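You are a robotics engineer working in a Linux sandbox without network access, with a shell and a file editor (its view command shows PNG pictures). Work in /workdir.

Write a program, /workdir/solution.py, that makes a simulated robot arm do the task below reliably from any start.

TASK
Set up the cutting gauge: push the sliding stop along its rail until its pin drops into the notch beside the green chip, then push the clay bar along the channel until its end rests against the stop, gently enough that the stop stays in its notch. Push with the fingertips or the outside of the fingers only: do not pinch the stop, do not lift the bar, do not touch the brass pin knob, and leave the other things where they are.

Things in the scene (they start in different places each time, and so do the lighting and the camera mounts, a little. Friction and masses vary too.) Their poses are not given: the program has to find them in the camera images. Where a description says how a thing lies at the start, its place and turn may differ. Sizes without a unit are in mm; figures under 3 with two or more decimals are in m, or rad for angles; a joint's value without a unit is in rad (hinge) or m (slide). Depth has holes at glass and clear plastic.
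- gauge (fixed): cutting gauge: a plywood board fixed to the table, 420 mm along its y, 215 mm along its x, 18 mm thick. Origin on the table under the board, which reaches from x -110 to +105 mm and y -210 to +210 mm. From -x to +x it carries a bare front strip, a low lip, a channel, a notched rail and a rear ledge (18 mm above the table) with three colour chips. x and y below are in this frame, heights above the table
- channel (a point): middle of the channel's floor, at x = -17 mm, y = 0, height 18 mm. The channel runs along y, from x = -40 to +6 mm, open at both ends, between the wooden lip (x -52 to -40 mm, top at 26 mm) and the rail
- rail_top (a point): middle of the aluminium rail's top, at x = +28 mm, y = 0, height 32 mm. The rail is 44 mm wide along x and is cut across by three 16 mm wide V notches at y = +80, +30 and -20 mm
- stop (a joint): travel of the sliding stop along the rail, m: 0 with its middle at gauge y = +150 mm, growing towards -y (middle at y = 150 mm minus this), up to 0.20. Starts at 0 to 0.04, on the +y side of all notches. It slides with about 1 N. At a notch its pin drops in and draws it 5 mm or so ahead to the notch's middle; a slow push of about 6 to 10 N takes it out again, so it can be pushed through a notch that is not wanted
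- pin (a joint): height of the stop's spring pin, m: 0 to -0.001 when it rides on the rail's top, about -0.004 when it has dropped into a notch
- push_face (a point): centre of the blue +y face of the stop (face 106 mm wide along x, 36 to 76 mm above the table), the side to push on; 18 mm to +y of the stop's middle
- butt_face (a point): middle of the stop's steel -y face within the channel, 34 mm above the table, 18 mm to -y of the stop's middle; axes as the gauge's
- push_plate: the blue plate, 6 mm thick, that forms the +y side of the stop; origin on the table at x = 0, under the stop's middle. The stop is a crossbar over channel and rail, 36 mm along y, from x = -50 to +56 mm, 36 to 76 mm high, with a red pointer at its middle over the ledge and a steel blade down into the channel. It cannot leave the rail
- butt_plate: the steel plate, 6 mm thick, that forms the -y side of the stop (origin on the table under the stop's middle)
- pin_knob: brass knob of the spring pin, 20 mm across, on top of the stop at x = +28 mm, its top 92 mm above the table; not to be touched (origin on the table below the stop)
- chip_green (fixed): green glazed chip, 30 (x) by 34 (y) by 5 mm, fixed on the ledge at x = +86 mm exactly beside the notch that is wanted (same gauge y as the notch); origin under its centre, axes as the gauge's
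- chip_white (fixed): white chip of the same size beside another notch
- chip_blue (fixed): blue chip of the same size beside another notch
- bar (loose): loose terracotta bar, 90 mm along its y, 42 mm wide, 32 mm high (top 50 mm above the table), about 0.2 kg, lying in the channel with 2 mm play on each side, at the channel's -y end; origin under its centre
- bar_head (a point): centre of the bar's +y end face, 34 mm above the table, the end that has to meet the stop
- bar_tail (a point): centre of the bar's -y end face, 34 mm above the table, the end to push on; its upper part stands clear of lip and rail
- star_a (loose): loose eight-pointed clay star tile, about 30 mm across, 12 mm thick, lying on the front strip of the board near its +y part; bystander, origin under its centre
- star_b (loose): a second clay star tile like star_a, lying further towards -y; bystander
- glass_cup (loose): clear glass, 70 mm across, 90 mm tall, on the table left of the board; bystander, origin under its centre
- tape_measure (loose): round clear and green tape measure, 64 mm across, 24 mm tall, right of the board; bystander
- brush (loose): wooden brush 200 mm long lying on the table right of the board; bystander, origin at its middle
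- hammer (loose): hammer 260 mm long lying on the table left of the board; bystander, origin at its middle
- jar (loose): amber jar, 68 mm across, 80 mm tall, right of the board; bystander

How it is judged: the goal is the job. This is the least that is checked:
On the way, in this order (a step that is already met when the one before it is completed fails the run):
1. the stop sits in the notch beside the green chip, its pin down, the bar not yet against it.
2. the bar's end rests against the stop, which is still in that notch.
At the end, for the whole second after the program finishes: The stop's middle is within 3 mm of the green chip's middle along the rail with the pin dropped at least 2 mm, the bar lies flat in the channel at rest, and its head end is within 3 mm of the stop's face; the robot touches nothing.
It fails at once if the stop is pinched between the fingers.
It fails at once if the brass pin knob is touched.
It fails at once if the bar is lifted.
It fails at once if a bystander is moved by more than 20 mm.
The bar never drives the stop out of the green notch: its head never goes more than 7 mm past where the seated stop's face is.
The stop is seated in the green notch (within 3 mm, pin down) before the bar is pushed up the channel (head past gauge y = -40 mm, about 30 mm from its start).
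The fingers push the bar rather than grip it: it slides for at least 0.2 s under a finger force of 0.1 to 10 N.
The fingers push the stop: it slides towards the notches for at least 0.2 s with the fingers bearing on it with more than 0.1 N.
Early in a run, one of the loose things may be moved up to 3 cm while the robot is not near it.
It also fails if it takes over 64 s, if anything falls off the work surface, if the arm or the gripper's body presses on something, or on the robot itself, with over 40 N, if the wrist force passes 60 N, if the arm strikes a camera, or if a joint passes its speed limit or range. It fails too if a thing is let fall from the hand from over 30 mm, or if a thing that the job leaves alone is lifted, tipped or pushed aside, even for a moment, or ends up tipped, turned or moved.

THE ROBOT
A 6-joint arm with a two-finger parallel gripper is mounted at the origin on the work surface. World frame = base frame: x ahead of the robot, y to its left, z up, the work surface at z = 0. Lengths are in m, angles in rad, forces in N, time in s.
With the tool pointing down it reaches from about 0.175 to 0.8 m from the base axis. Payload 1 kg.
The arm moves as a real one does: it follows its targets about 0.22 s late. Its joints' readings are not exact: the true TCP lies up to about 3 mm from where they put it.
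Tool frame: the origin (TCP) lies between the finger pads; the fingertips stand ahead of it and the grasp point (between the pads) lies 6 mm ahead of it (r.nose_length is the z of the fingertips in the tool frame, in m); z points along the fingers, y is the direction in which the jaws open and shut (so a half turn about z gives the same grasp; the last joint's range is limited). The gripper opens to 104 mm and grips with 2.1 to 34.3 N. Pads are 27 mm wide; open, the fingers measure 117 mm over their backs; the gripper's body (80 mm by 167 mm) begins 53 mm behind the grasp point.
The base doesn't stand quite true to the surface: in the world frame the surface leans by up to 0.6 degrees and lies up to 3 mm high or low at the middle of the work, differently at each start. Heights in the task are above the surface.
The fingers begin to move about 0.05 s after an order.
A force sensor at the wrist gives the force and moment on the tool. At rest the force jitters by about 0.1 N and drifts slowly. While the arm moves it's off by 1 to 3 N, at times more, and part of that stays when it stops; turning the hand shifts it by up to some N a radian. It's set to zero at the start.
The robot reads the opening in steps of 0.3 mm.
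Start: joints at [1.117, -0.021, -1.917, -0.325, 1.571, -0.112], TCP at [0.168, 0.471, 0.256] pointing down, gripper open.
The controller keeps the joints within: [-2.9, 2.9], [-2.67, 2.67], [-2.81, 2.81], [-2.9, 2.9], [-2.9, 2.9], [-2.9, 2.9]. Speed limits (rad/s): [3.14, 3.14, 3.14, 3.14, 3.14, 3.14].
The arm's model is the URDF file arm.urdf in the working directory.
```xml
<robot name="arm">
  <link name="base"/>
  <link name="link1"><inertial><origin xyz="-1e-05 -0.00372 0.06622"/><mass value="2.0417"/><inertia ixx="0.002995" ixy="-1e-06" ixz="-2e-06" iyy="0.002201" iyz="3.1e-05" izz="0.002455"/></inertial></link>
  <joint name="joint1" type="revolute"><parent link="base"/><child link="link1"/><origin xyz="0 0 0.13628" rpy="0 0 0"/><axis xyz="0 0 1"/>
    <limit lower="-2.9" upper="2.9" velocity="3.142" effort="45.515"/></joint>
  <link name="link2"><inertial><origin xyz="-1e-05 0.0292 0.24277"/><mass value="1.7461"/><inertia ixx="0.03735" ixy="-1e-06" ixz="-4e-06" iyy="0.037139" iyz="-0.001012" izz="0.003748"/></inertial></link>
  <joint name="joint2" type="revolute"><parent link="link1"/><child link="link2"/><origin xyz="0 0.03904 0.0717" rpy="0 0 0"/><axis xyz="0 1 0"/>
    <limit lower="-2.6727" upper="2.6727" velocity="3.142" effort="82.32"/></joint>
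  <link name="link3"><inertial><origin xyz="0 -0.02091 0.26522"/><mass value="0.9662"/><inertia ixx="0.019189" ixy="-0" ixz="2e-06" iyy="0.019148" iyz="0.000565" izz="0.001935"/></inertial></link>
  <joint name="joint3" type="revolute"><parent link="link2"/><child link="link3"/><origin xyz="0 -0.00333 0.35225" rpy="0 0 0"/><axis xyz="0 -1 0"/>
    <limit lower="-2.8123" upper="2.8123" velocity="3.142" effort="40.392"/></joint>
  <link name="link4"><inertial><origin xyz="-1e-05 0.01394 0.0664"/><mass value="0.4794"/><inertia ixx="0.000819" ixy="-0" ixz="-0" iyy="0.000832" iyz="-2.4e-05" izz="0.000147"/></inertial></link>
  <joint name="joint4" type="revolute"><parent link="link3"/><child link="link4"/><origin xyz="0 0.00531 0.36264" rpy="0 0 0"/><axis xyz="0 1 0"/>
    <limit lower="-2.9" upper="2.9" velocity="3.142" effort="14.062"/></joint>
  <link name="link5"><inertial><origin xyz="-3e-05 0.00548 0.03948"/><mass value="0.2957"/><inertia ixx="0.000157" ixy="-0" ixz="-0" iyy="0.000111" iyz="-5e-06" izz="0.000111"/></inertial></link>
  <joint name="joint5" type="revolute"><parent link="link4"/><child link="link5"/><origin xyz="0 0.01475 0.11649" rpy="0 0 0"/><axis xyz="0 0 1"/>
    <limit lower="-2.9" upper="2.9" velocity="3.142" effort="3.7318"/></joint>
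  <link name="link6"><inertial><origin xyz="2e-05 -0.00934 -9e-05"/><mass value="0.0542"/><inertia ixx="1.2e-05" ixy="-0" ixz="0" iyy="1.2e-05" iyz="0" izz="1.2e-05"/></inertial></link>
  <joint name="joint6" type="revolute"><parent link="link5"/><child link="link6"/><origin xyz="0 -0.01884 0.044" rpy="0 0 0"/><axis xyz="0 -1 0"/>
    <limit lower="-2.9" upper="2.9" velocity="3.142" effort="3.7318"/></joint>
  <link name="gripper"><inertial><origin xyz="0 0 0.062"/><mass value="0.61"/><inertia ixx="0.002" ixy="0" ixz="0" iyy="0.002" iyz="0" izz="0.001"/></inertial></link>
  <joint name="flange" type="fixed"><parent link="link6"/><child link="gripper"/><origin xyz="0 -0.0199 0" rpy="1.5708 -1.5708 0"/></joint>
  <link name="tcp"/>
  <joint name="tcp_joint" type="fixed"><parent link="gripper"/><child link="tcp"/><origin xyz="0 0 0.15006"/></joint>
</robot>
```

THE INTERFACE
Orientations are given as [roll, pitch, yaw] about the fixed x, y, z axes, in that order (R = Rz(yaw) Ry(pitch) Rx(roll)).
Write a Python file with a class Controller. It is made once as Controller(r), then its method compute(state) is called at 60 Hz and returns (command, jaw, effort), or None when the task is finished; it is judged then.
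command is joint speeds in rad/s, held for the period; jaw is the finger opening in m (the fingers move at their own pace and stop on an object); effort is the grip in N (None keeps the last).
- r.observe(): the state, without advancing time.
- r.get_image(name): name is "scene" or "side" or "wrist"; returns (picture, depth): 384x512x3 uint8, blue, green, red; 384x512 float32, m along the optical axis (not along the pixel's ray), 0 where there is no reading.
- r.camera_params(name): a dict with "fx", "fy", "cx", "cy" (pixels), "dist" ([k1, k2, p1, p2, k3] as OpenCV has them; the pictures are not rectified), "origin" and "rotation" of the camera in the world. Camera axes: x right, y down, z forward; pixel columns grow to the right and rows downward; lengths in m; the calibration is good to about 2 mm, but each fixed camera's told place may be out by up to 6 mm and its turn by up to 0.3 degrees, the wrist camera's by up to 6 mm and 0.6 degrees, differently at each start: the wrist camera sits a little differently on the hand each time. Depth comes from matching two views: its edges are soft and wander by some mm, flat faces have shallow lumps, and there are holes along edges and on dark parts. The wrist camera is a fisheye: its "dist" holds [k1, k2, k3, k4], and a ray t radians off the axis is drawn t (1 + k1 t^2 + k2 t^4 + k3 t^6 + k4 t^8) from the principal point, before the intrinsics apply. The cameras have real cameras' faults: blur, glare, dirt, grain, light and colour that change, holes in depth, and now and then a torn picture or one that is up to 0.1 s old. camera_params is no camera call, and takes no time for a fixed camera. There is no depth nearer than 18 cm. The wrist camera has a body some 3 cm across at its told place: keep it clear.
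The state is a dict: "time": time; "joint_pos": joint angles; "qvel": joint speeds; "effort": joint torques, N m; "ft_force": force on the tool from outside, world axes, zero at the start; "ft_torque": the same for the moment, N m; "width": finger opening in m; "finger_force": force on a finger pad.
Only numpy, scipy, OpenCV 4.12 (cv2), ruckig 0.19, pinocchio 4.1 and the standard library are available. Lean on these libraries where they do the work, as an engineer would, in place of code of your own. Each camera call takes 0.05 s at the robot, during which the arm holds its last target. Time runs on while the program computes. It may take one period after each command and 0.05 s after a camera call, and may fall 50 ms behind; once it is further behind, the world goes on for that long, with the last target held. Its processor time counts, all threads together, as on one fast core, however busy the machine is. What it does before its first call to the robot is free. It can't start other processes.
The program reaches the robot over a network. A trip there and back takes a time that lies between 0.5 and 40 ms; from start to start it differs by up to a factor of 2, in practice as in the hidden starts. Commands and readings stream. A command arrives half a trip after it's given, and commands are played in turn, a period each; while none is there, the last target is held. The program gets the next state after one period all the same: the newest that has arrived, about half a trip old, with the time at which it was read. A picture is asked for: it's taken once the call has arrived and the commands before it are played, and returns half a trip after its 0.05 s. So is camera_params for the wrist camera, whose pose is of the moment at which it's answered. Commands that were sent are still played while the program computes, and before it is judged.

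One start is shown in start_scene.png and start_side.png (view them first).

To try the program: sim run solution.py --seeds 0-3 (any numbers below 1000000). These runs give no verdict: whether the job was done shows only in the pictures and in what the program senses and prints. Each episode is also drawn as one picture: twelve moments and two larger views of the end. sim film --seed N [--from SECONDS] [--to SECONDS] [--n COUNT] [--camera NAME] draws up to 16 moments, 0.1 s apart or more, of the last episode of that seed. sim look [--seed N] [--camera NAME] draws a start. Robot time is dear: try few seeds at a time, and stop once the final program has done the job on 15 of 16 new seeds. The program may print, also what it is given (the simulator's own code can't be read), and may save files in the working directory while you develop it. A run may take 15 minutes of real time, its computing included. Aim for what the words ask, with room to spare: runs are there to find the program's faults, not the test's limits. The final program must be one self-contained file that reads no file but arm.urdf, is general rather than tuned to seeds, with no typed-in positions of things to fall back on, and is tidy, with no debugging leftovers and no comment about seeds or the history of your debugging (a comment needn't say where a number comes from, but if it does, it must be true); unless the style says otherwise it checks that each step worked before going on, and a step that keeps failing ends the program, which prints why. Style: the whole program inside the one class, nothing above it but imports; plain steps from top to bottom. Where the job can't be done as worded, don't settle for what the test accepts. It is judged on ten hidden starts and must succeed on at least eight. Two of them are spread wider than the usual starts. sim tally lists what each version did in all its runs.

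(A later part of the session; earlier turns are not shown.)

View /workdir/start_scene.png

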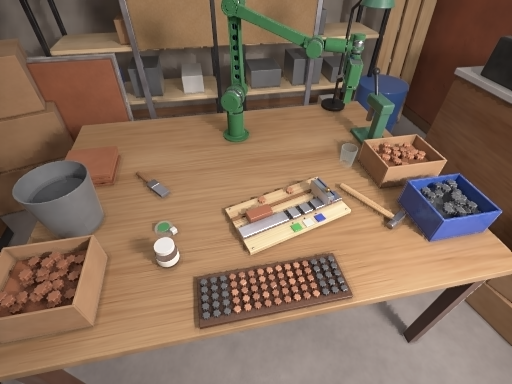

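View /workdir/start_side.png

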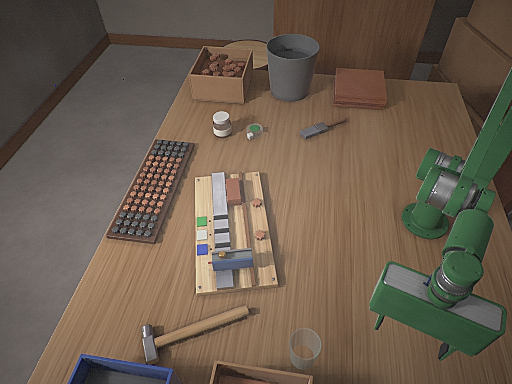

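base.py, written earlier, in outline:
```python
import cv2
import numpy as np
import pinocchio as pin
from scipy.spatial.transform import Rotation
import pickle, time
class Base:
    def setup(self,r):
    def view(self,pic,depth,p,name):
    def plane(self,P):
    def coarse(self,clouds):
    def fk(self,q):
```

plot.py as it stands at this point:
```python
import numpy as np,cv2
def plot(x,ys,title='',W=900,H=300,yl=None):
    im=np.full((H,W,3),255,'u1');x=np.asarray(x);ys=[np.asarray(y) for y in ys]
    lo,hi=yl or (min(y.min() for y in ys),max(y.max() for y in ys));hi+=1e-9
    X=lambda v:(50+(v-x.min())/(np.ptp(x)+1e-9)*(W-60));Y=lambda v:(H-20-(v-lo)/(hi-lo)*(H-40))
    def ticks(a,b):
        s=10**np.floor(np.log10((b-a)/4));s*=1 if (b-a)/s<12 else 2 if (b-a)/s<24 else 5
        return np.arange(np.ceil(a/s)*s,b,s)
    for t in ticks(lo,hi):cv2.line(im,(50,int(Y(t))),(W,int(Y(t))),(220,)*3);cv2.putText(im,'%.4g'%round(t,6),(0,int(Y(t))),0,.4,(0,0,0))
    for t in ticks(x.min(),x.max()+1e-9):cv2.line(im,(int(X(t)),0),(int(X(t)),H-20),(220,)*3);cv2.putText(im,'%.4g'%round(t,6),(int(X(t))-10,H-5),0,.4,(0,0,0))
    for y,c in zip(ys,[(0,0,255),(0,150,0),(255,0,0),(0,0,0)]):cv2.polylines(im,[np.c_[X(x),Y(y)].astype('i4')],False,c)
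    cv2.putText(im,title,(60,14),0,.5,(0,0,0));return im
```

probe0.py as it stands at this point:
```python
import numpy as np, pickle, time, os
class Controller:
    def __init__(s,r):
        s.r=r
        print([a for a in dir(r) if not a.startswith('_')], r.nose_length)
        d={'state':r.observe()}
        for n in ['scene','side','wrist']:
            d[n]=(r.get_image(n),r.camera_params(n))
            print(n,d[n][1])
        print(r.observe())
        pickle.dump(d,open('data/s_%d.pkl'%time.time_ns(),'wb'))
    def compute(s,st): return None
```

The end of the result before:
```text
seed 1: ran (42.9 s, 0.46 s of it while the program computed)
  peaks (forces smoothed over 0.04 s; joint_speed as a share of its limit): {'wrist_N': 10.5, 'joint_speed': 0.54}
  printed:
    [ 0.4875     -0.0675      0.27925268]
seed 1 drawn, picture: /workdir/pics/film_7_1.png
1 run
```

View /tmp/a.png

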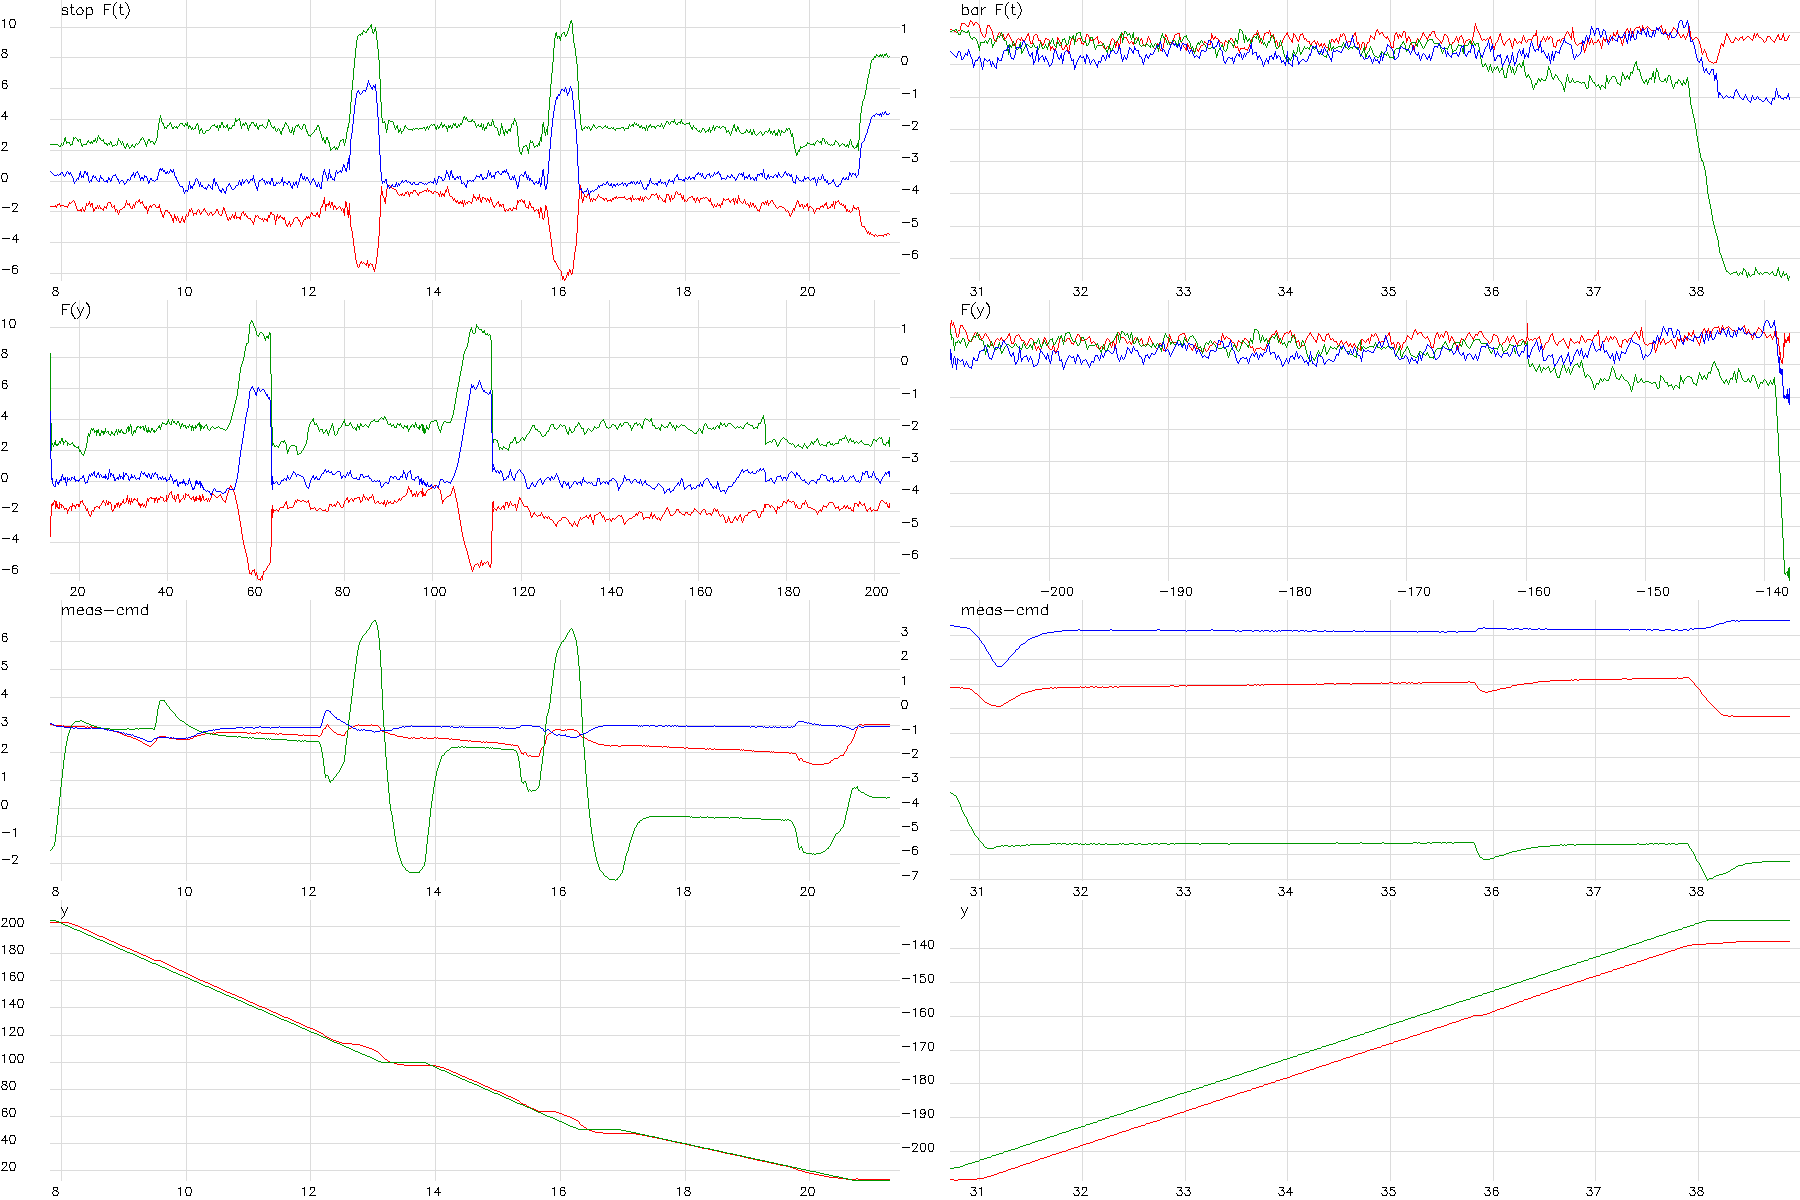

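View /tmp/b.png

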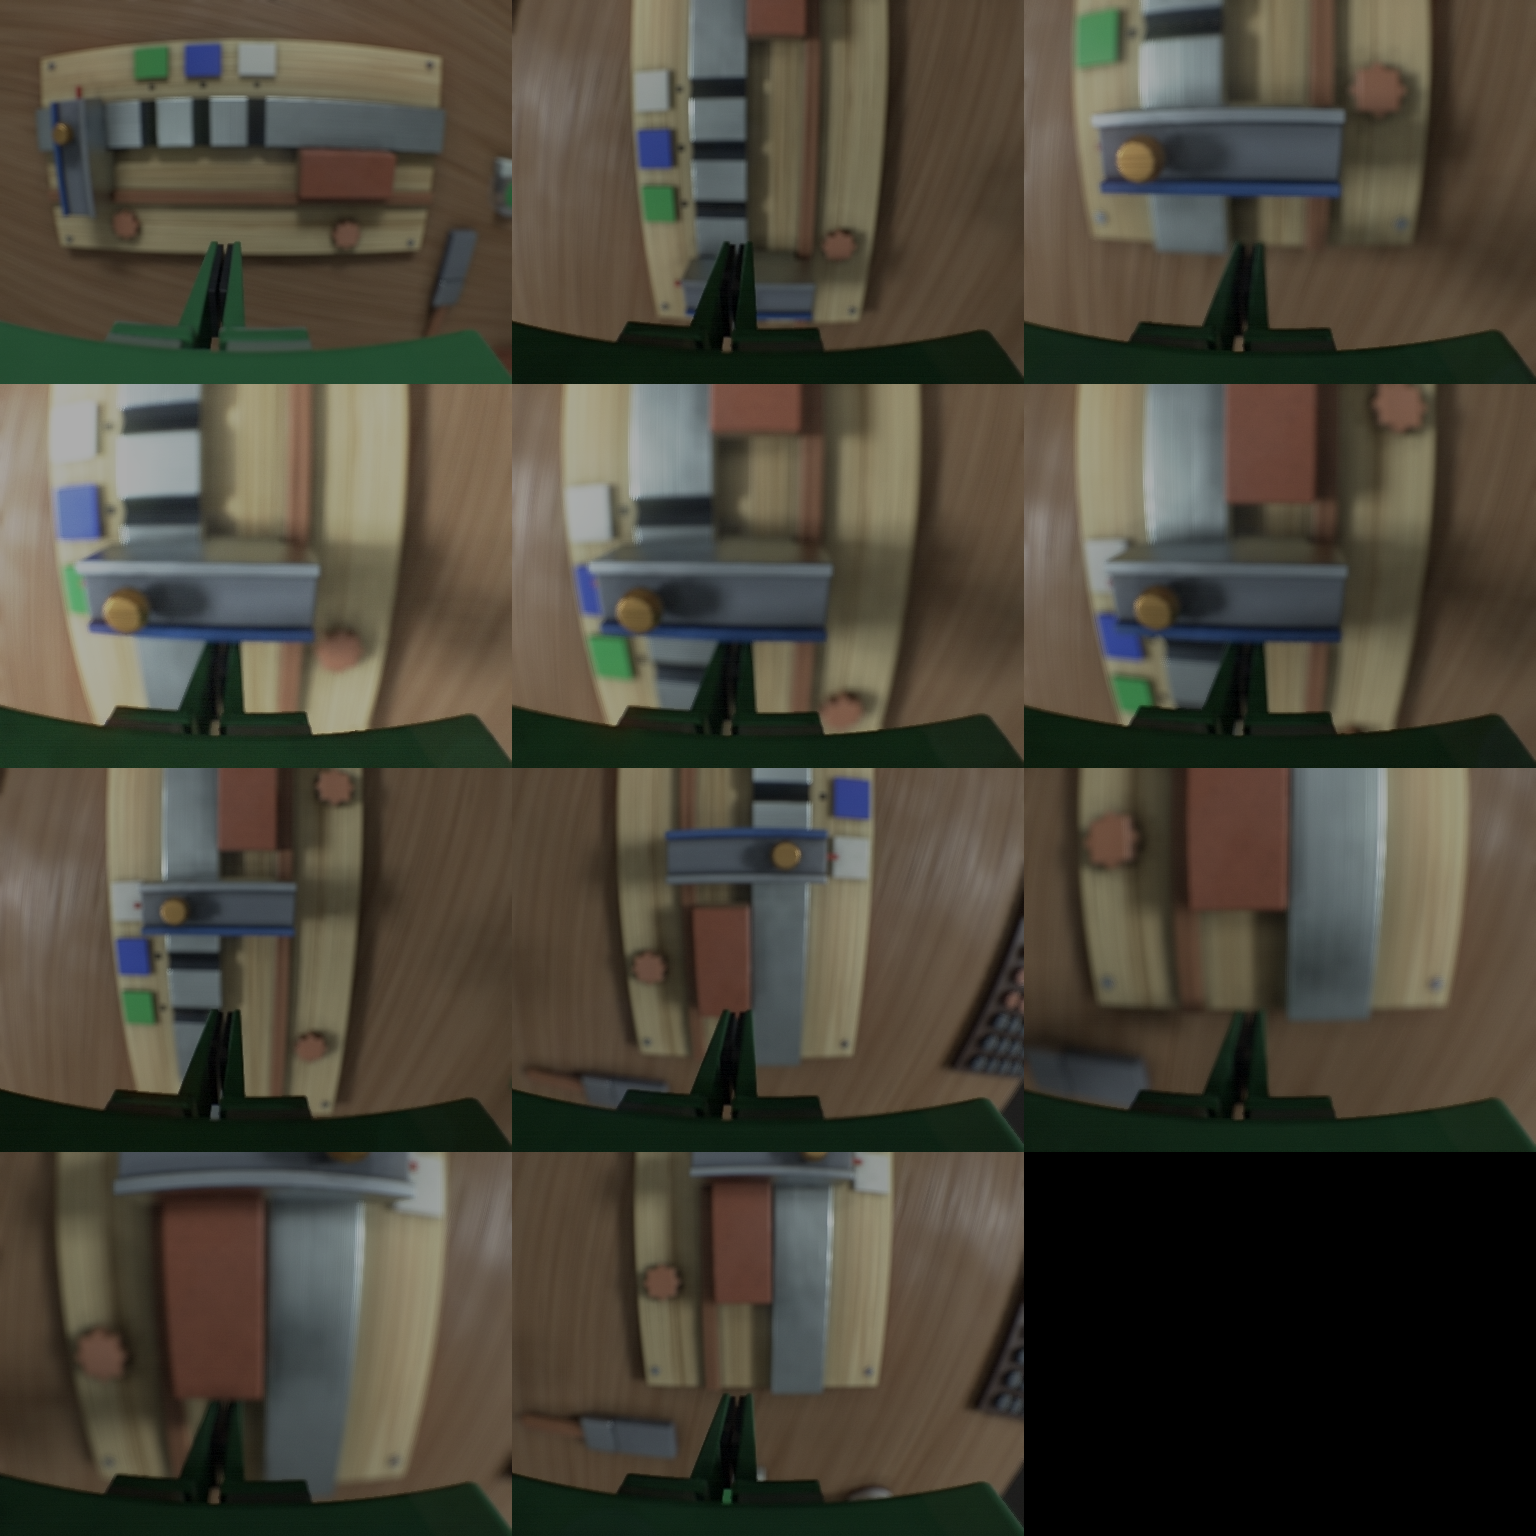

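```bash
cd /workdir; cat > /tmp/p2.py <<'E'
import sys;sys.path.insert(0,'.')
from base import *;from plot import plot;import glob
log,pics,G=pickle.load(open(sorted(glob.glob('data/p_*'))[-1],'rb'))
b=Base();b.setup(None)
R=Rotation.from_euler('z',G[2]).as_matrix();o=np.r_[G[:2],0]
t=np.array([l[1] for l in log]);dq=np.array([l[8]-l[9] for l in log]);F=np.array([l[4] for l in log])@R
print(log[0][8],log[0][9])
cv2.imwrite('/tmp/a.png',np.vstack([plot(t,dq.T[:3]*1e3,yl=(-15,15),W=1500),plot(t,dq.T[3:]*1e3,yl=(-15,15),W=1500),plot(t,F.T,W=1500)]))
ims=[]
for i in [2,3,8,9,12]:
    p=pics[i];P=(b.view(*p[2],p[3],'wrist')-o)@R
    c=b.plane(P+[.5,0,0]);print(c@[.5,0,1],c[:2])
    im=np.zeros((500,300),'f4');P=P[np.argsort(P[:,2])]
    u=((P[:,0]+.15)*1e3).astype(int);v=((.25-P[:,1])*1e3).astype(int);k=(u>=0)&(u<300)&(v>=0)&(v<500)
    im[v[k],u[k]]=P[k,2]+.01
    c=cv2.applyColorMap(np.clip(im/.1*255,0,255).astype('u1'),cv2.COLORMAP_TURBO);c[im==0]=0;ims.append(c)
cv2.imwrite('/tmp/b.png',np.hstack(ims))
E
python3 /tmp/p2.py
```

View /tmp/a.png

View /tmp/b.png

```text
[ 1.11931957 -0.01915847 -1.92031084 -0.32009283  1.57246888 -0.11183499] [ 1.11930184 -0.01915891 -1.9203133  -0.32009498  1.57246886 -0.11184069]
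0.0008900597734518645 [-0.00884309  0.00360044]
0.0009514324100188469 [-0.00231882  0.00385311]
0.0012159365992731473 [-0.00243116  0.00348792]
0.0008316822098915931 [-0.00953889 -0.00255335]
0.0006387449270095673 [-0.00971747 -0.00288508]
```

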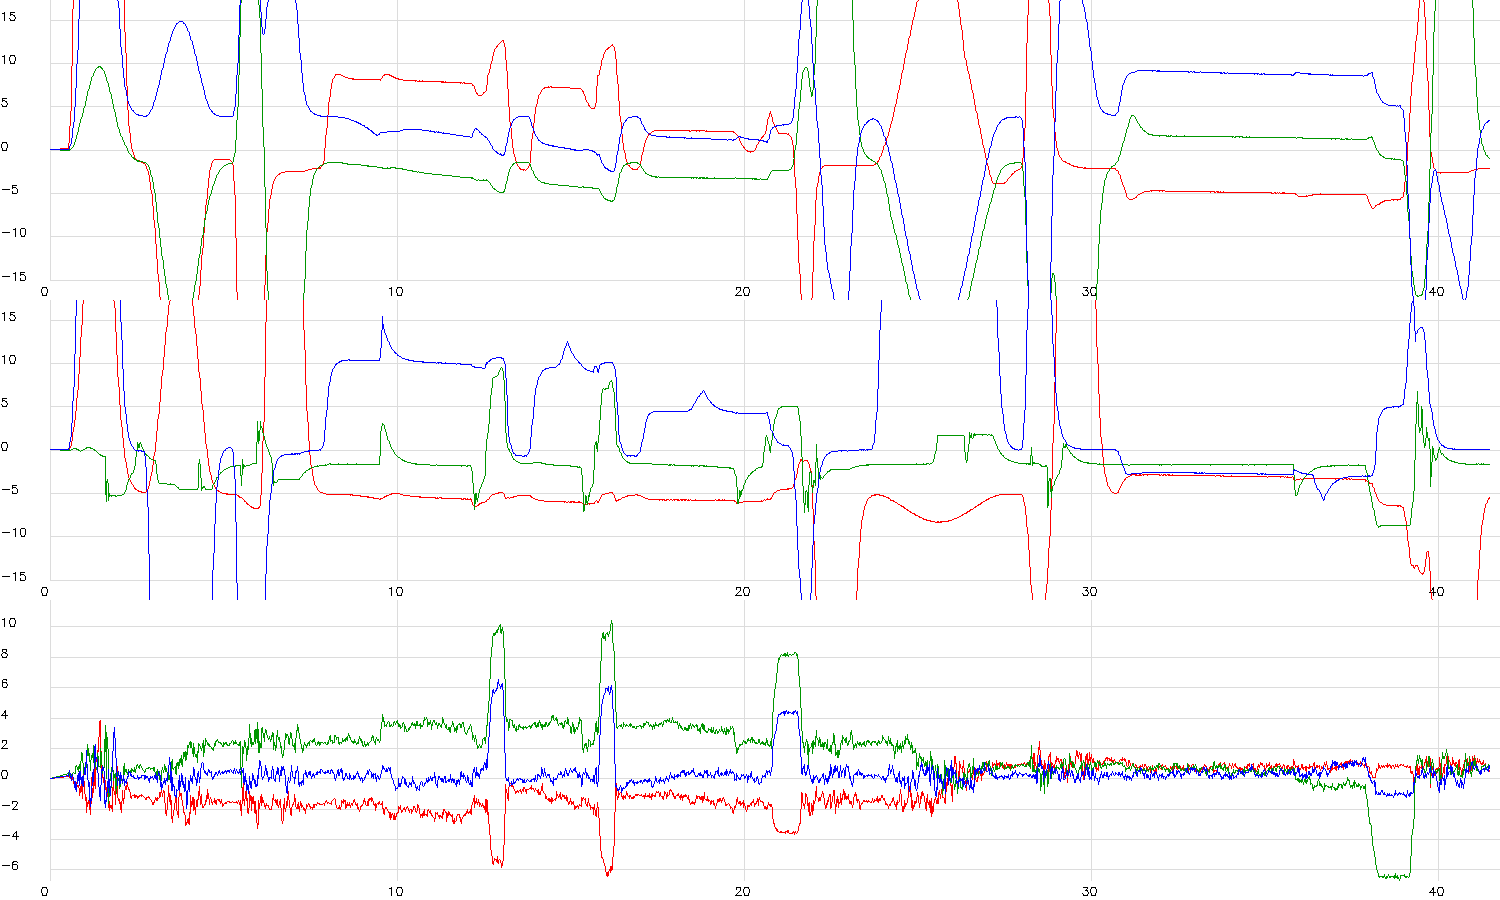

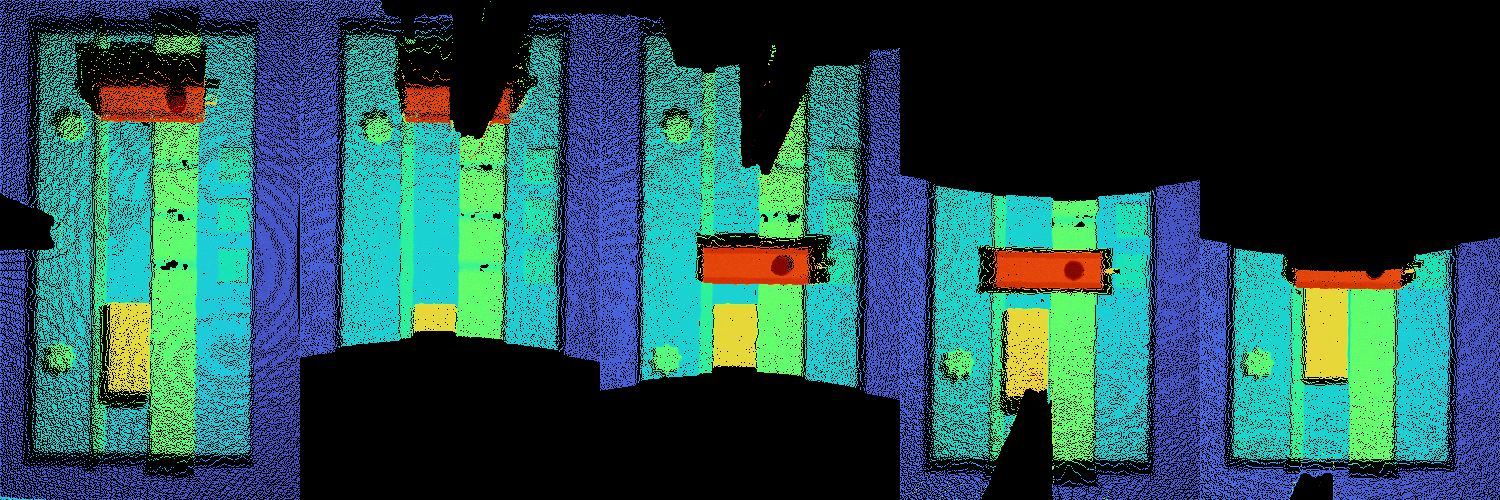

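```bash
cd /workdir; cat > solution.py <<'E'
from collections import deque

import cv2
import numpy as np
import pinocchio as pin
import ruckig
from scipy.optimize import least_squares
from scipy.special import expit


class Controller:
    """Sets the cutting gauge by pushing with the back of one finger, jaws shut.

    The cameras find the gauge, the green chip, the stop and the bar; the last
    millimetres of each push are made by feel. Places are those of the
    fingertips in the gauge's frame, in m.
    """

    DT = 1 / 60
    TRIES = 3

    NOTCHES = (0.080, 0.030, -0.020)
    CHIP_X, CHIP_TOP = 0.086, 0.023
    STOP_LENGTH, STOP_TOP = 0.036, 0.076
    BAR_LENGTH, BAR_TOP = 0.090, 0.050

    LOOKOUT = (-0.030, 0.0, 0.185)  # from here the wrist camera sees the whole board
    PUSH_X = -0.020                 # in the channel, well away from knob and rail
    OVERLAP = 0.015                 # fingertips this far below the top of the pushed thing
    FINGER_BACK = 0.008             # from the tool's axis to where the finger bears
    PUSH_SPEED, CREEP_SPEED = 0.025, 0.004
    SEAT_FORCE = 2.0                # N above sliding friction; a notch holds 6 N or more
    SIGHT_TOLERANCE = 0.005

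    def __init__(self, r):
        cv2.setNumThreads(1)
        self.r = r
        self.model = pin.buildModelFromUrdf("arm.urdf")
        self.data = self.model.createData()
        self.tcp = self.model.getFrameId("tcp")
        self.state = None
        self.q = None               # joint target
        self.gauge = None           # the gauge's frame in the world
        self.jaw = 0.0
        self.forces = deque(maxlen=30)
        self.steps = self.job()

    def compute(self, state):
        self.state = state
        self.forces.append(np.array(state["ft_force"]))
        try:
            speeds = next(self.steps)
        except StopIteration:
            return None
        except RuntimeError as reason:
            print(f"Gave up at {state['time']:.1f} s: {reason}")
            return None
        self.q = self.q + speeds * self.DT
        return speeds, self.jaw, 10.0

    # ------------------------------------------------------------------ the job

    def job(self):
        # 1. Find the gauge from afar, then look at it from above.
        self.q = np.array(self.state["joint_pos"])
        self.gauge = self.find_gauge()
        notch, stop, tail = yield from self.survey()

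        # 2. Push the stop until it is felt and seen to sit in the green notch.
        reach = self.STOP_LENGTH / 2 + self.FINGER_BACK
        for _ in range(self.TRIES):
            seat = yield from self.push(-1, self.STOP_TOP, start=stop + reach, end=notch + reach,
                                        doubt=0.015, most_force=20.0)
            _, stop, tail = yield from self.survey()
            if seat is not None and abs(stop - notch) < self.SIGHT_TOLERANCE:
                break
            if stop < notch - self.SIGHT_TOLERANCE:
                raise RuntimeError("the stop has gone past the green notch")
        else:
            raise RuntimeError("the stop would not seat in the green notch")

        # 3. Push the bar until it is felt and seen to rest against the stop.
        #    Where the seat was felt tells how far hand and camera disagree.
        shift = seat - (notch + reach) - self.FINGER_BACK
        home = notch - self.STOP_LENGTH / 2 - self.BAR_LENGTH
        for _ in range(self.TRIES):
            butt = yield from self.push(+1, self.BAR_TOP, start=tail + shift, end=home + shift,
                                        doubt=0.008, most_force=7.0)
            _, stop, tail = yield from self.survey()
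            if abs(stop - notch) > self.SIGHT_TOLERANCE:
                raise RuntimeError("the stop has left the green notch")
            if butt is not None and abs(tail - home) < self.SIGHT_TOLERANCE:
                break
        else:
            raise RuntimeError("the bar would not come up against the stop")

        # 4. Relax the hand, clear of everything.
        self.jaw = 0.02
        yield from self.wait(0.3)
        print(f"Done at {self.state['time']:.1f} s: stop in the green notch, bar against it")

    def push(self, way, top, start, end, doubt, most_force):
        """Push a thing of height `top` along `way` * y until it is held fast, then withdraw.

        The finger should meet it at y = `start` and be held within `doubt` of y = `end`.
        Returns the y at which the finger was held, or None.
        """
        x, low, high = self.PUSH_X, top - self.OVERLAP, top + 0.045
        behind = start - way * 0.020
        yield from self.move((x, behind, high), 0.3)
        yield from self.wait(0.4)
        if self.state["width"] > 0.003:
            raise RuntimeError("the fingers will not shut")

        held = None
        zero = self.force(10)
        blocked = yield from self.move((x, behind, low), 0.05,
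                                       until=lambda: self.force(6)[2] - zero[2] > 6.0)
        if blocked:
            print("Something is in the way of the fingers")
        else:
            yield from self.wait(0.4)
            zero = self.force(10)
            near = way * max(way * behind, way * end - doubt)
            blocked = yield from self.move((x, near, low), self.PUSH_SPEED,
                                           until=lambda: way * (zero - self.force(6))[1] > most_force)
            if blocked:
                print(f"The push jammed at y = {1e3 * self.fingertips()[1]:.1f} mm")
            else:
                held = yield from self.feel_for_seat(way, end + way * doubt)
            yield from self.move(self.target() - (0, way * 0.012, 0), 0.05)
        yield from self.move((*self.target()[:2], high), 0.2)
        if held is not None:
            print(f"Held at y = {1e3 * held:.1f} mm (expected {1e3 * end:.1f})")
        return held

    def feel_for_seat(self, way, limit):
        """Creep on until two light touches in a row are stopped at the same y; None if not by `limit`."""
        sliding = self.force(30)
        firm = last = None
        for _ in range(5):
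            yield from self.move(self.target() - (0, way * 0.005, 0), 0.05)
            yield from self.wait(0.5)
            zero = self.force(10)
            if firm is None:
                firm = np.clip(way * (zero - sliding)[1], 1.0, 3.5) + self.SEAT_FORCE
            x, _, z = self.target()
            touched = yield from self.move((x, limit, z), self.CREEP_SPEED,
                                           until=lambda: way * (zero - self.force(4))[1] > firm)
            if not touched:
                break
            y = self.fingertips()[1]
            if last is not None and abs(y - last) < 0.001:
                return y
            last = y
        print("No firm seat was felt")
        return None

    # ------------------------------------------------------------------ seeing

    def find_gauge(self):
        """Rough gauge frame: match the board's relief to a height map from the fixed cameras."""
        cell, half = 0.005, 50
        edges = [np.arange(-0.6, 0.6, cell), np.arange(0.0, 1.0, cell)]
        grid_y, grid_x = np.mgrid[-half:half + 1, -half:half + 1] * cell
        for _ in range(self.TRIES):
            points = np.vstack([self.level(self.look(name)[0]) for name in ("scene", "side")])
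            x, y, z = points[np.abs(points[:, 2] - 0.05) < 0.07].T
            count, total = (cv2.GaussianBlur(np.histogram2d(y, x, edges, weights=w)[0], (0, 0), 0.7)
                            for w in (None, np.clip(z, 0.0, 0.04)))
            heights = (total / (count + 1e-6)).astype(np.float32)
            fits = []
            for yaw in np.radians(np.arange(-75, 76, 3)):
                x = np.cos(yaw) * grid_x + np.sin(yaw) * grid_y
                y = np.cos(yaw) * grid_y - np.sin(yaw) * grid_x
                mask = self.fixed_parts(x, y).astype(np.float32)
                relief = self.relief(x, y, 0.001).astype(np.float32)
                error, _, corner, _ = cv2.minMaxLoc(cv2.matchTemplate(heights, relief, cv2.TM_SQDIFF, mask=mask))
                fits.append((error / mask.sum(), yaw, corner))
            error, yaw, (column, row) = min(fits)
            if error < 0.008 ** 2:
                return self.frame(edges[1][column + half] + cell / 2, edges[0][row + half] + cell / 2, 0.0, yaw)
        raise RuntimeError("the fixed cameras cannot find the gauge")

    def survey(self):
        """Look down at the gauge; returns the y of the green notch, the stop's middle and the bar's tail."""
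        yield from self.move(self.LOOKOUT, 0.3)
        yield from self.wait(0.6)
        self.q = np.array(self.state["joint_pos"])
        for _ in range(2 * self.TRIES):
            points, colours = self.look("wrist")
            gauge, points, misfit = self.fit_gauge(points)
            notch = self.green_notch(points, colours)
            stop = self.top_face(points, self.STOP_TOP, self.STOP_LENGTH)
            bar = self.top_face(points, self.BAR_TOP, self.BAR_LENGTH)
            found = {"gauge": misfit < 0.002, "green chip": notch is not None,
                     "stop": stop is not None, "bar": bar is not None}
            if all(found.values()):
                self.gauge = gauge
                print(f"Green notch at y = {1e3 * notch:.0f} mm, stop at {1e3 * np.mean(stop):.1f} mm, "
                      f"bar from {1e3 * bar[0]:.1f} to {1e3 * bar[1]:.1f} mm")
                return notch, np.mean(stop), bar[0]
            yield from self.wait(0.15)
        raise RuntimeError("cannot make out the " + ", ".join(k for k, seen in found.items() if not seen))

    def look(self, name):
        """The world points that a camera sees, and their colours."""
        picture, depth = self.r.get_image(name)
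        camera = self.r.camera_params(name)
        rows, columns = np.nonzero(depth > 0)
        matrix = np.array([[camera["fx"], 0, camera["cx"]], [0, camera["fy"], camera["cy"]], [0, 0, 1]])
        undistort = cv2.fisheye.undistortPoints if name == "wrist" else cv2.undistortPoints
        pixels = np.c_[columns, rows].astype(float)[:, None]
        rays = undistort(pixels, matrix, np.asarray(camera["dist"], float))[:, 0]
        points = np.c_[rays, np.ones(len(rays))] * depth[rows, columns, None]
        rotation = pin.rpy.rpyToMatrix(np.asarray(camera["rotation"], float))
        return points @ rotation.T + camera["origin"], picture[rows, columns].astype(float)

    @staticmethod
    def level(points):
        """The points with z measured from the table's plane as this camera sees it."""
        terms = np.c_[points[:, :2], np.ones(len(points))]
        near = (points[:, 0] > 0.1) & (np.hypot(points[:, 0], points[:, 1]) < 0.8)
        z = points[:, 2] - np.median(points[near & (np.abs(points[:, 2]) < 0.03), 2])
        for tolerance in (0.008, 0.005, 0.004):
            table = near & (np.abs(z) < tolerance)
            z = z - terms @ np.linalg.lstsq(terms[table], z[table], rcond=None)[0]
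        return np.c_[points[:, :2], z]

    @staticmethod
    def relief(x, y, blur):
        """Height of board, lip and rail above the table, with edges softened by `blur`."""
        def band(v, low, high):
            return expit((v - low) / blur) - expit((v - high) / blur)

        across = 0.018 * band(x, -0.110, 0.105) + 0.008 * band(x, -0.052, -0.040) + 0.014 * band(x, 0.006, 0.050)
        return across * band(y, -0.210, 0.210)

    @staticmethod
    def fixed_parts(x, y):
        """True on and just around the board, but for where the stop and the bar start."""
        stop = (x > -0.055) & (x < 0.060) & (y > 0.085) & (y < 0.175)
        bar = (x > -0.040) & (x < 0.006) & (y > -0.195) & (y < -0.040)
        return (np.abs(x) < 0.135) & (np.abs(y) < 0.235) & ~stop & ~bar

    def fit_gauge(self, points):
        """Fit the relief to the points; returns the gauge's frame, the points in it and the median misfit."""
        def seen_from(pose, cloud):
            frame = self.frame(*pose[:4])
            local = (cloud - frame.translation) @ frame.rotation
            local[:, 2] -= local[:, :2] @ pose[4:]
            return local

        def residuals(pose, cloud, blur):
            x, y, z = seen_from(pose, cloud).T
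            return z - self.relief(x, y, blur)

        pose = np.r_[self.gauge.translation, pin.rpy.matrixToRpy(self.gauge.rotation)[2], 0.0, 0.0]
        sample = points[::7]
        for blur in (0.004, 0.001):
            x, y, z = seen_from(pose, sample).T
            cloud = sample[self.fixed_parts(x, y) & (z < 0.043)]
            if len(cloud) < 1000:
                return self.gauge, seen_from(pose, points), np.inf
            fit = least_squares(residuals, pose, args=(cloud, blur), loss="soft_l1", f_scale=0.002,
                                x_scale=0.01, xtol=1e-4, max_nfev=20)
            pose = fit.x
        return self.frame(*pose[:4]), seen_from(pose, points), np.median(np.abs(fit.fun))

    def green_notch(self, points, colours):
        """The y of the notch whose chip is clearly the greenest, or None."""
        greenness = []
        for y in self.NOTCHES:
            chip = np.abs(points - (self.CHIP_X, y, self.CHIP_TOP)).max(axis=1) < 0.011
            blue, green, red = np.median(colours[chip], axis=0) if chip.sum() > 20 else np.zeros(3)
            greenness.append((green - max(blue, red)) / (green + 10))
        _, second, first = np.argsort(greenness)
        clear = greenness[first] > max(greenness[second], 0.0) + 0.05
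        return self.NOTCHES[first] if clear else None

    @staticmethod
    def top_face(points, height, length):
        """The y of both ends of a face of this height and length over the channel, or None."""
        y = points[(np.abs(points[:, 0] + 0.017) < 0.013) & (np.abs(points[:, 2] - height) < 0.004), 1]
        if len(y) < 100:
            return None
        ends = np.percentile(y[np.abs(y - np.median(y)) < 0.6 * length], [1, 99])
        return ends if -0.020 < np.ptp(ends) - length < 0.010 else None

    # ------------------------------------------------------------------ moving

    def move(self, place, speed, until=lambda: False):
        """Move in a straight line, fingers down, jaws along the rail. True if `until` cut it short."""
        start = self.tool_pose(self.q)
        goal = self.gauge * pin.SE3(pin.rpy.rpyToMatrix(np.pi, 0.0, 0.0), np.add(place, (0, 0, self.r.nose_length)))
        step = goal.translation - start.translation
        turn = pin.log3(start.rotation.T @ goal.rotation)
        length = max(np.linalg.norm(step), 0.2 * np.linalg.norm(turn), 1e-6)

        request, profile = ruckig.InputParameter(1), ruckig.Trajectory(1)
        request.target_position = [length]
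        request.max_velocity, request.max_acceleration, request.max_jerk = [speed], [0.8], [8.0]
        ruckig.Ruckig(1).calculate(request, profile)

        for t in np.arange(self.DT, profile.duration + self.DT, self.DT):
            if until():
                return True
            share = profile.at_time(min(t, profile.duration))[0][0] / length
            pose = pin.SE3(start.rotation @ pin.exp3(share * turn), start.translation + share * step)
            yield (self.joints_for(pose) - self.q) / self.DT
        return False

    def wait(self, seconds):
        for _ in range(round(seconds / self.DT)):
            yield np.zeros(6)

    def joints_for(self, pose):
        """Joint angles for a tool pose one period away from the present target."""
        q = self.q.copy()
        for _ in range(3):
            error = pin.log6(self.tool_pose(q).actInv(pose)).vector
            jacobian = pin.computeFrameJacobian(self.model, self.data, q, self.tcp)
            q += np.linalg.lstsq(jacobian, error, rcond=None)[0]
        in_range = np.all((q > self.model.lowerPositionLimit + 0.03) & (q < self.model.upperPositionLimit - 0.03))
        if not in_range or np.any(np.abs(q - self.q) > 0.9 * self.model.velocityLimit * self.DT):
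            raise RuntimeError("the gauge is out of the arm's reach")
        return q

    def tool_pose(self, q):
        pin.framesForwardKinematics(self.model, self.data, np.asarray(q))
        return self.data.oMf[self.tcp].copy()

    def tips_at(self, q):
        return self.gauge.actInv(self.tool_pose(q).act(np.array([0.0, 0.0, self.r.nose_length])))

    def target(self):
        """Where the fingertips have been told to be."""
        return self.tips_at(self.q)

    def fingertips(self):
        """Where the joint readings put the fingertips."""
        return self.tips_at(self.state["joint_pos"])

    def force(self, periods):
        """Force on the tool in the gauge's axes, averaged over the last few periods."""
        return np.mean(list(self.forces)[-periods:], axis=0) @ self.gauge.rotation

    @staticmethod
    def frame(x, y, z, yaw):
        return pin.SE3(pin.rpy.rpyToMatrix(0.0, 0.0, float(yaw)), np.array([x, y, z]))
E
cat > /tmp/off.py <<'E'
import sys;sys.path.insert(0,'.')
from solution import *
import pickle,glob,time
class R:
    nose_length=.017
    def get_image(s,n):return s.d[n][0]
    def camera_params(s,n):return s.d[n][1]
r=R();c=Controller(r)
for f in sorted(glob.glob('data/s_*')):
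    r.d=pickle.load(open(f,'rb'));t=time.time();g=c.find_gauge();print(g.translation,pin.rpy.matrixToRpy(g.rotation)[2],time.time()-t)
log,pics,G=pickle.load(open(sorted(glob.glob('data/p_*'))[0],'rb'))
r.d={'wrist':pics[2][2:4]}
for d in [(0,0,0,0),(.015,.015,.008,.04),(-.015,.015,-.008,-.04),(.02,-.02,0,.05)]:
    c.gauge=c.frame(*(np.r_[G[:2],0,G[2]]+d));t=time.time()
    P,C=c.look('wrist');g,P,m=c.fit_gauge(P)
    print(g.translation,pin.rpy.matrixToRpy(g.rotation)[2],m,c.green_notch(P,C),c.top_face(P,.076,.036),c.top_face(P,.05,.09),time.time()-t)
E
python3 /tmp/off.py
cat > mkdev.sh <<'E'
sed 's/^class Controller:/class Sol:/' solution.py > dev.py
cat >> dev.py <<'X'

import pickle,time
class Controller(Sol):
    def __init__(s,r):
        super().__init__(r); s.log=[]; s.pics=[]; s.id=time.time_ns(); print('id',s.id)
    def look(s,name):
        o=super().look(name)
        if name=='wrist': s.pics.append((o[0].astype('f4'),o[1].astype('u1'),s.gauge.homogeneous))
        return o
    def compute(s,st):
        o=super().compute(st)
        if s.gauge is not None: s.log.append(np.r_[st['time'],s.target(),s.fingertips(),s.force(1),st['width'],st['finger_force']])
        if o is None:
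            print(s.gauge.translation,pin.rpy.matrixToRpy(s.gauge.rotation)[2])
            pickle.dump((np.array(s.log),s.pics),open('data/d_%d.pkl'%s.id,'wb'))
        return o
X
E
sh mkdev.sh
```

```text
[ 0.5025 -0.0975  0.    ] -0.2617993877991496 0.47834277153015137
[ 0.5325 -0.1075  0.    ] 0.05235987755982989 0.3915987014770508
[ 0.4875 -0.0675  0.    ] 0.2617993877991494 0.4068894386291504
[ 0.4625 -0.0425  0.    ] -0.3141592653589793 0.39984798431396484
[ 0.5775 -0.0275  0.    ] -0.10471975511965992 0.39812135696411133
[ 0.5175 -0.0325  0.    ] -0.2617993877991496 0.3654136657714844
[ 0.48312723 -0.06370695  0.00124697] 0.2656833801387775 0.0006929807212521094 0.08 [0.12380964 0.15805639] [-0.1456546  -0.05921528] 0.48675107955932617
[ 0.48314491 -0.06369953  0.00124415] 0.26612176269672844 0.0006902521125449965 0.08 [0.12381649 0.15805814] [-0.14564986 -0.05920719] 0.4416074752807617
[ 0.48310302 -0.06371396  0.0012473 ] 0.26556407318818426 0.0006935160897173288 0.08 [0.1238075  0.15805563] [-0.14565532 -0.05921672] 0.539484977722168
[ 0.48312541 -0.06371453  0.00124924] 0.26581294153427926 0.0006922400145955346 0.08 [0.12381598 0.15806679] [-0.14564659 -0.05920556] 0.6212325096130371
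```

```bash
cd /workdir; sed -i 's/points\[::7\]/points[::11]/' solution.py; sh mkdev.sh; sim run dev.py --seeds 2-3
cat > /tmp/p3.py <<'E'
import sys;sys.path.insert(0,'.')
import pickle,glob,cv2,numpy as np
from plot import plot
n=int(sys.argv[1]);rows=[]
for f in sorted(glob.glob('data/d_*'))[-n:]:
    L,_=pickle.load(open(f,'rb'));t=L[:,0]
    rows+=[plot(t,L[:,7:10].T,f,W=1800,H=300 if n<4 else 220)]
    if n<4: rows+=[plot(t,L[:,4:7].T*1e3,W=1800,yl=(-220,220))]
cv2.imwrite('/tmp/a.png',np.vstack(rows))
E
python3 /tmp/p3.py 2
```

View /tmp/a.png

```text
seed 2: ran (54.83 s, 0.78 s of it while the program computed)
  peaks (forces smoothed over 0.04 s; joint_speed as a share of its limit): {'wrist_N': 10.33, 'joint_speed': 0.25}
  printed:
    id 1799220202858154160
    Green notch at y = 30 mm, stop at 121.7 mm, bar from -159.7 to -72.5 mm
    Held at y = 57.1 mm (expected 56.0)
    Green notch at y = 30 mm, stop at 29.2 mm, bar from -160.5 to -73.2 mm
    No firm seat was felt
    Green notch at y = 30 mm, stop at 29.3 mm, bar from -76.2 to 10.8 mm
    Held at y = -83.4 mm (expected -84.9)
    Green notch at y = 30 mm, stop at 29.7 mm, bar from -75.4 to 11.6 mm
    Done at 53.5 s: stop in the green notch, bar against it
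    [ 0.49332206 -0.10048806 -0.00199051] -0.2550619191128103
seed 3: ran (40.64 s, 0.6 s of it while the program computed)
  peaks (forces smoothed over 0.04 s; joint_speed as a share of its limit): {'wrist_N': 10.74, 'joint_speed': 0.25}
  printed:
    id 1799220202877617592
    Green notch at y = -20 mm, stop at 123.9 mm, bar from -156.5 to -69.8 mm
    Held at y = 5.6 mm (expected 6.0)
    Green notch at y = -20 mm, stop at -20.6 mm, bar from -157.6 to -70.9 mm
    Held at y = -135.7 mm (expected -136.4)
    Green notch at y = -20 mm, stop at -21.2 mm, bar from -126.0 to -42.9 mm
    Done at 39.3 s: stop in the green notch, bar against it
    [ 5.33346874e-01 -1.05822059e-01  3.38735300e-04] 0.04277519428826949
seed 2 drawn, picture: /workdir/pics/film_9_2.png
seed 3 drawn, picture: /workdir/pics/film_9_3.png
2 run
```

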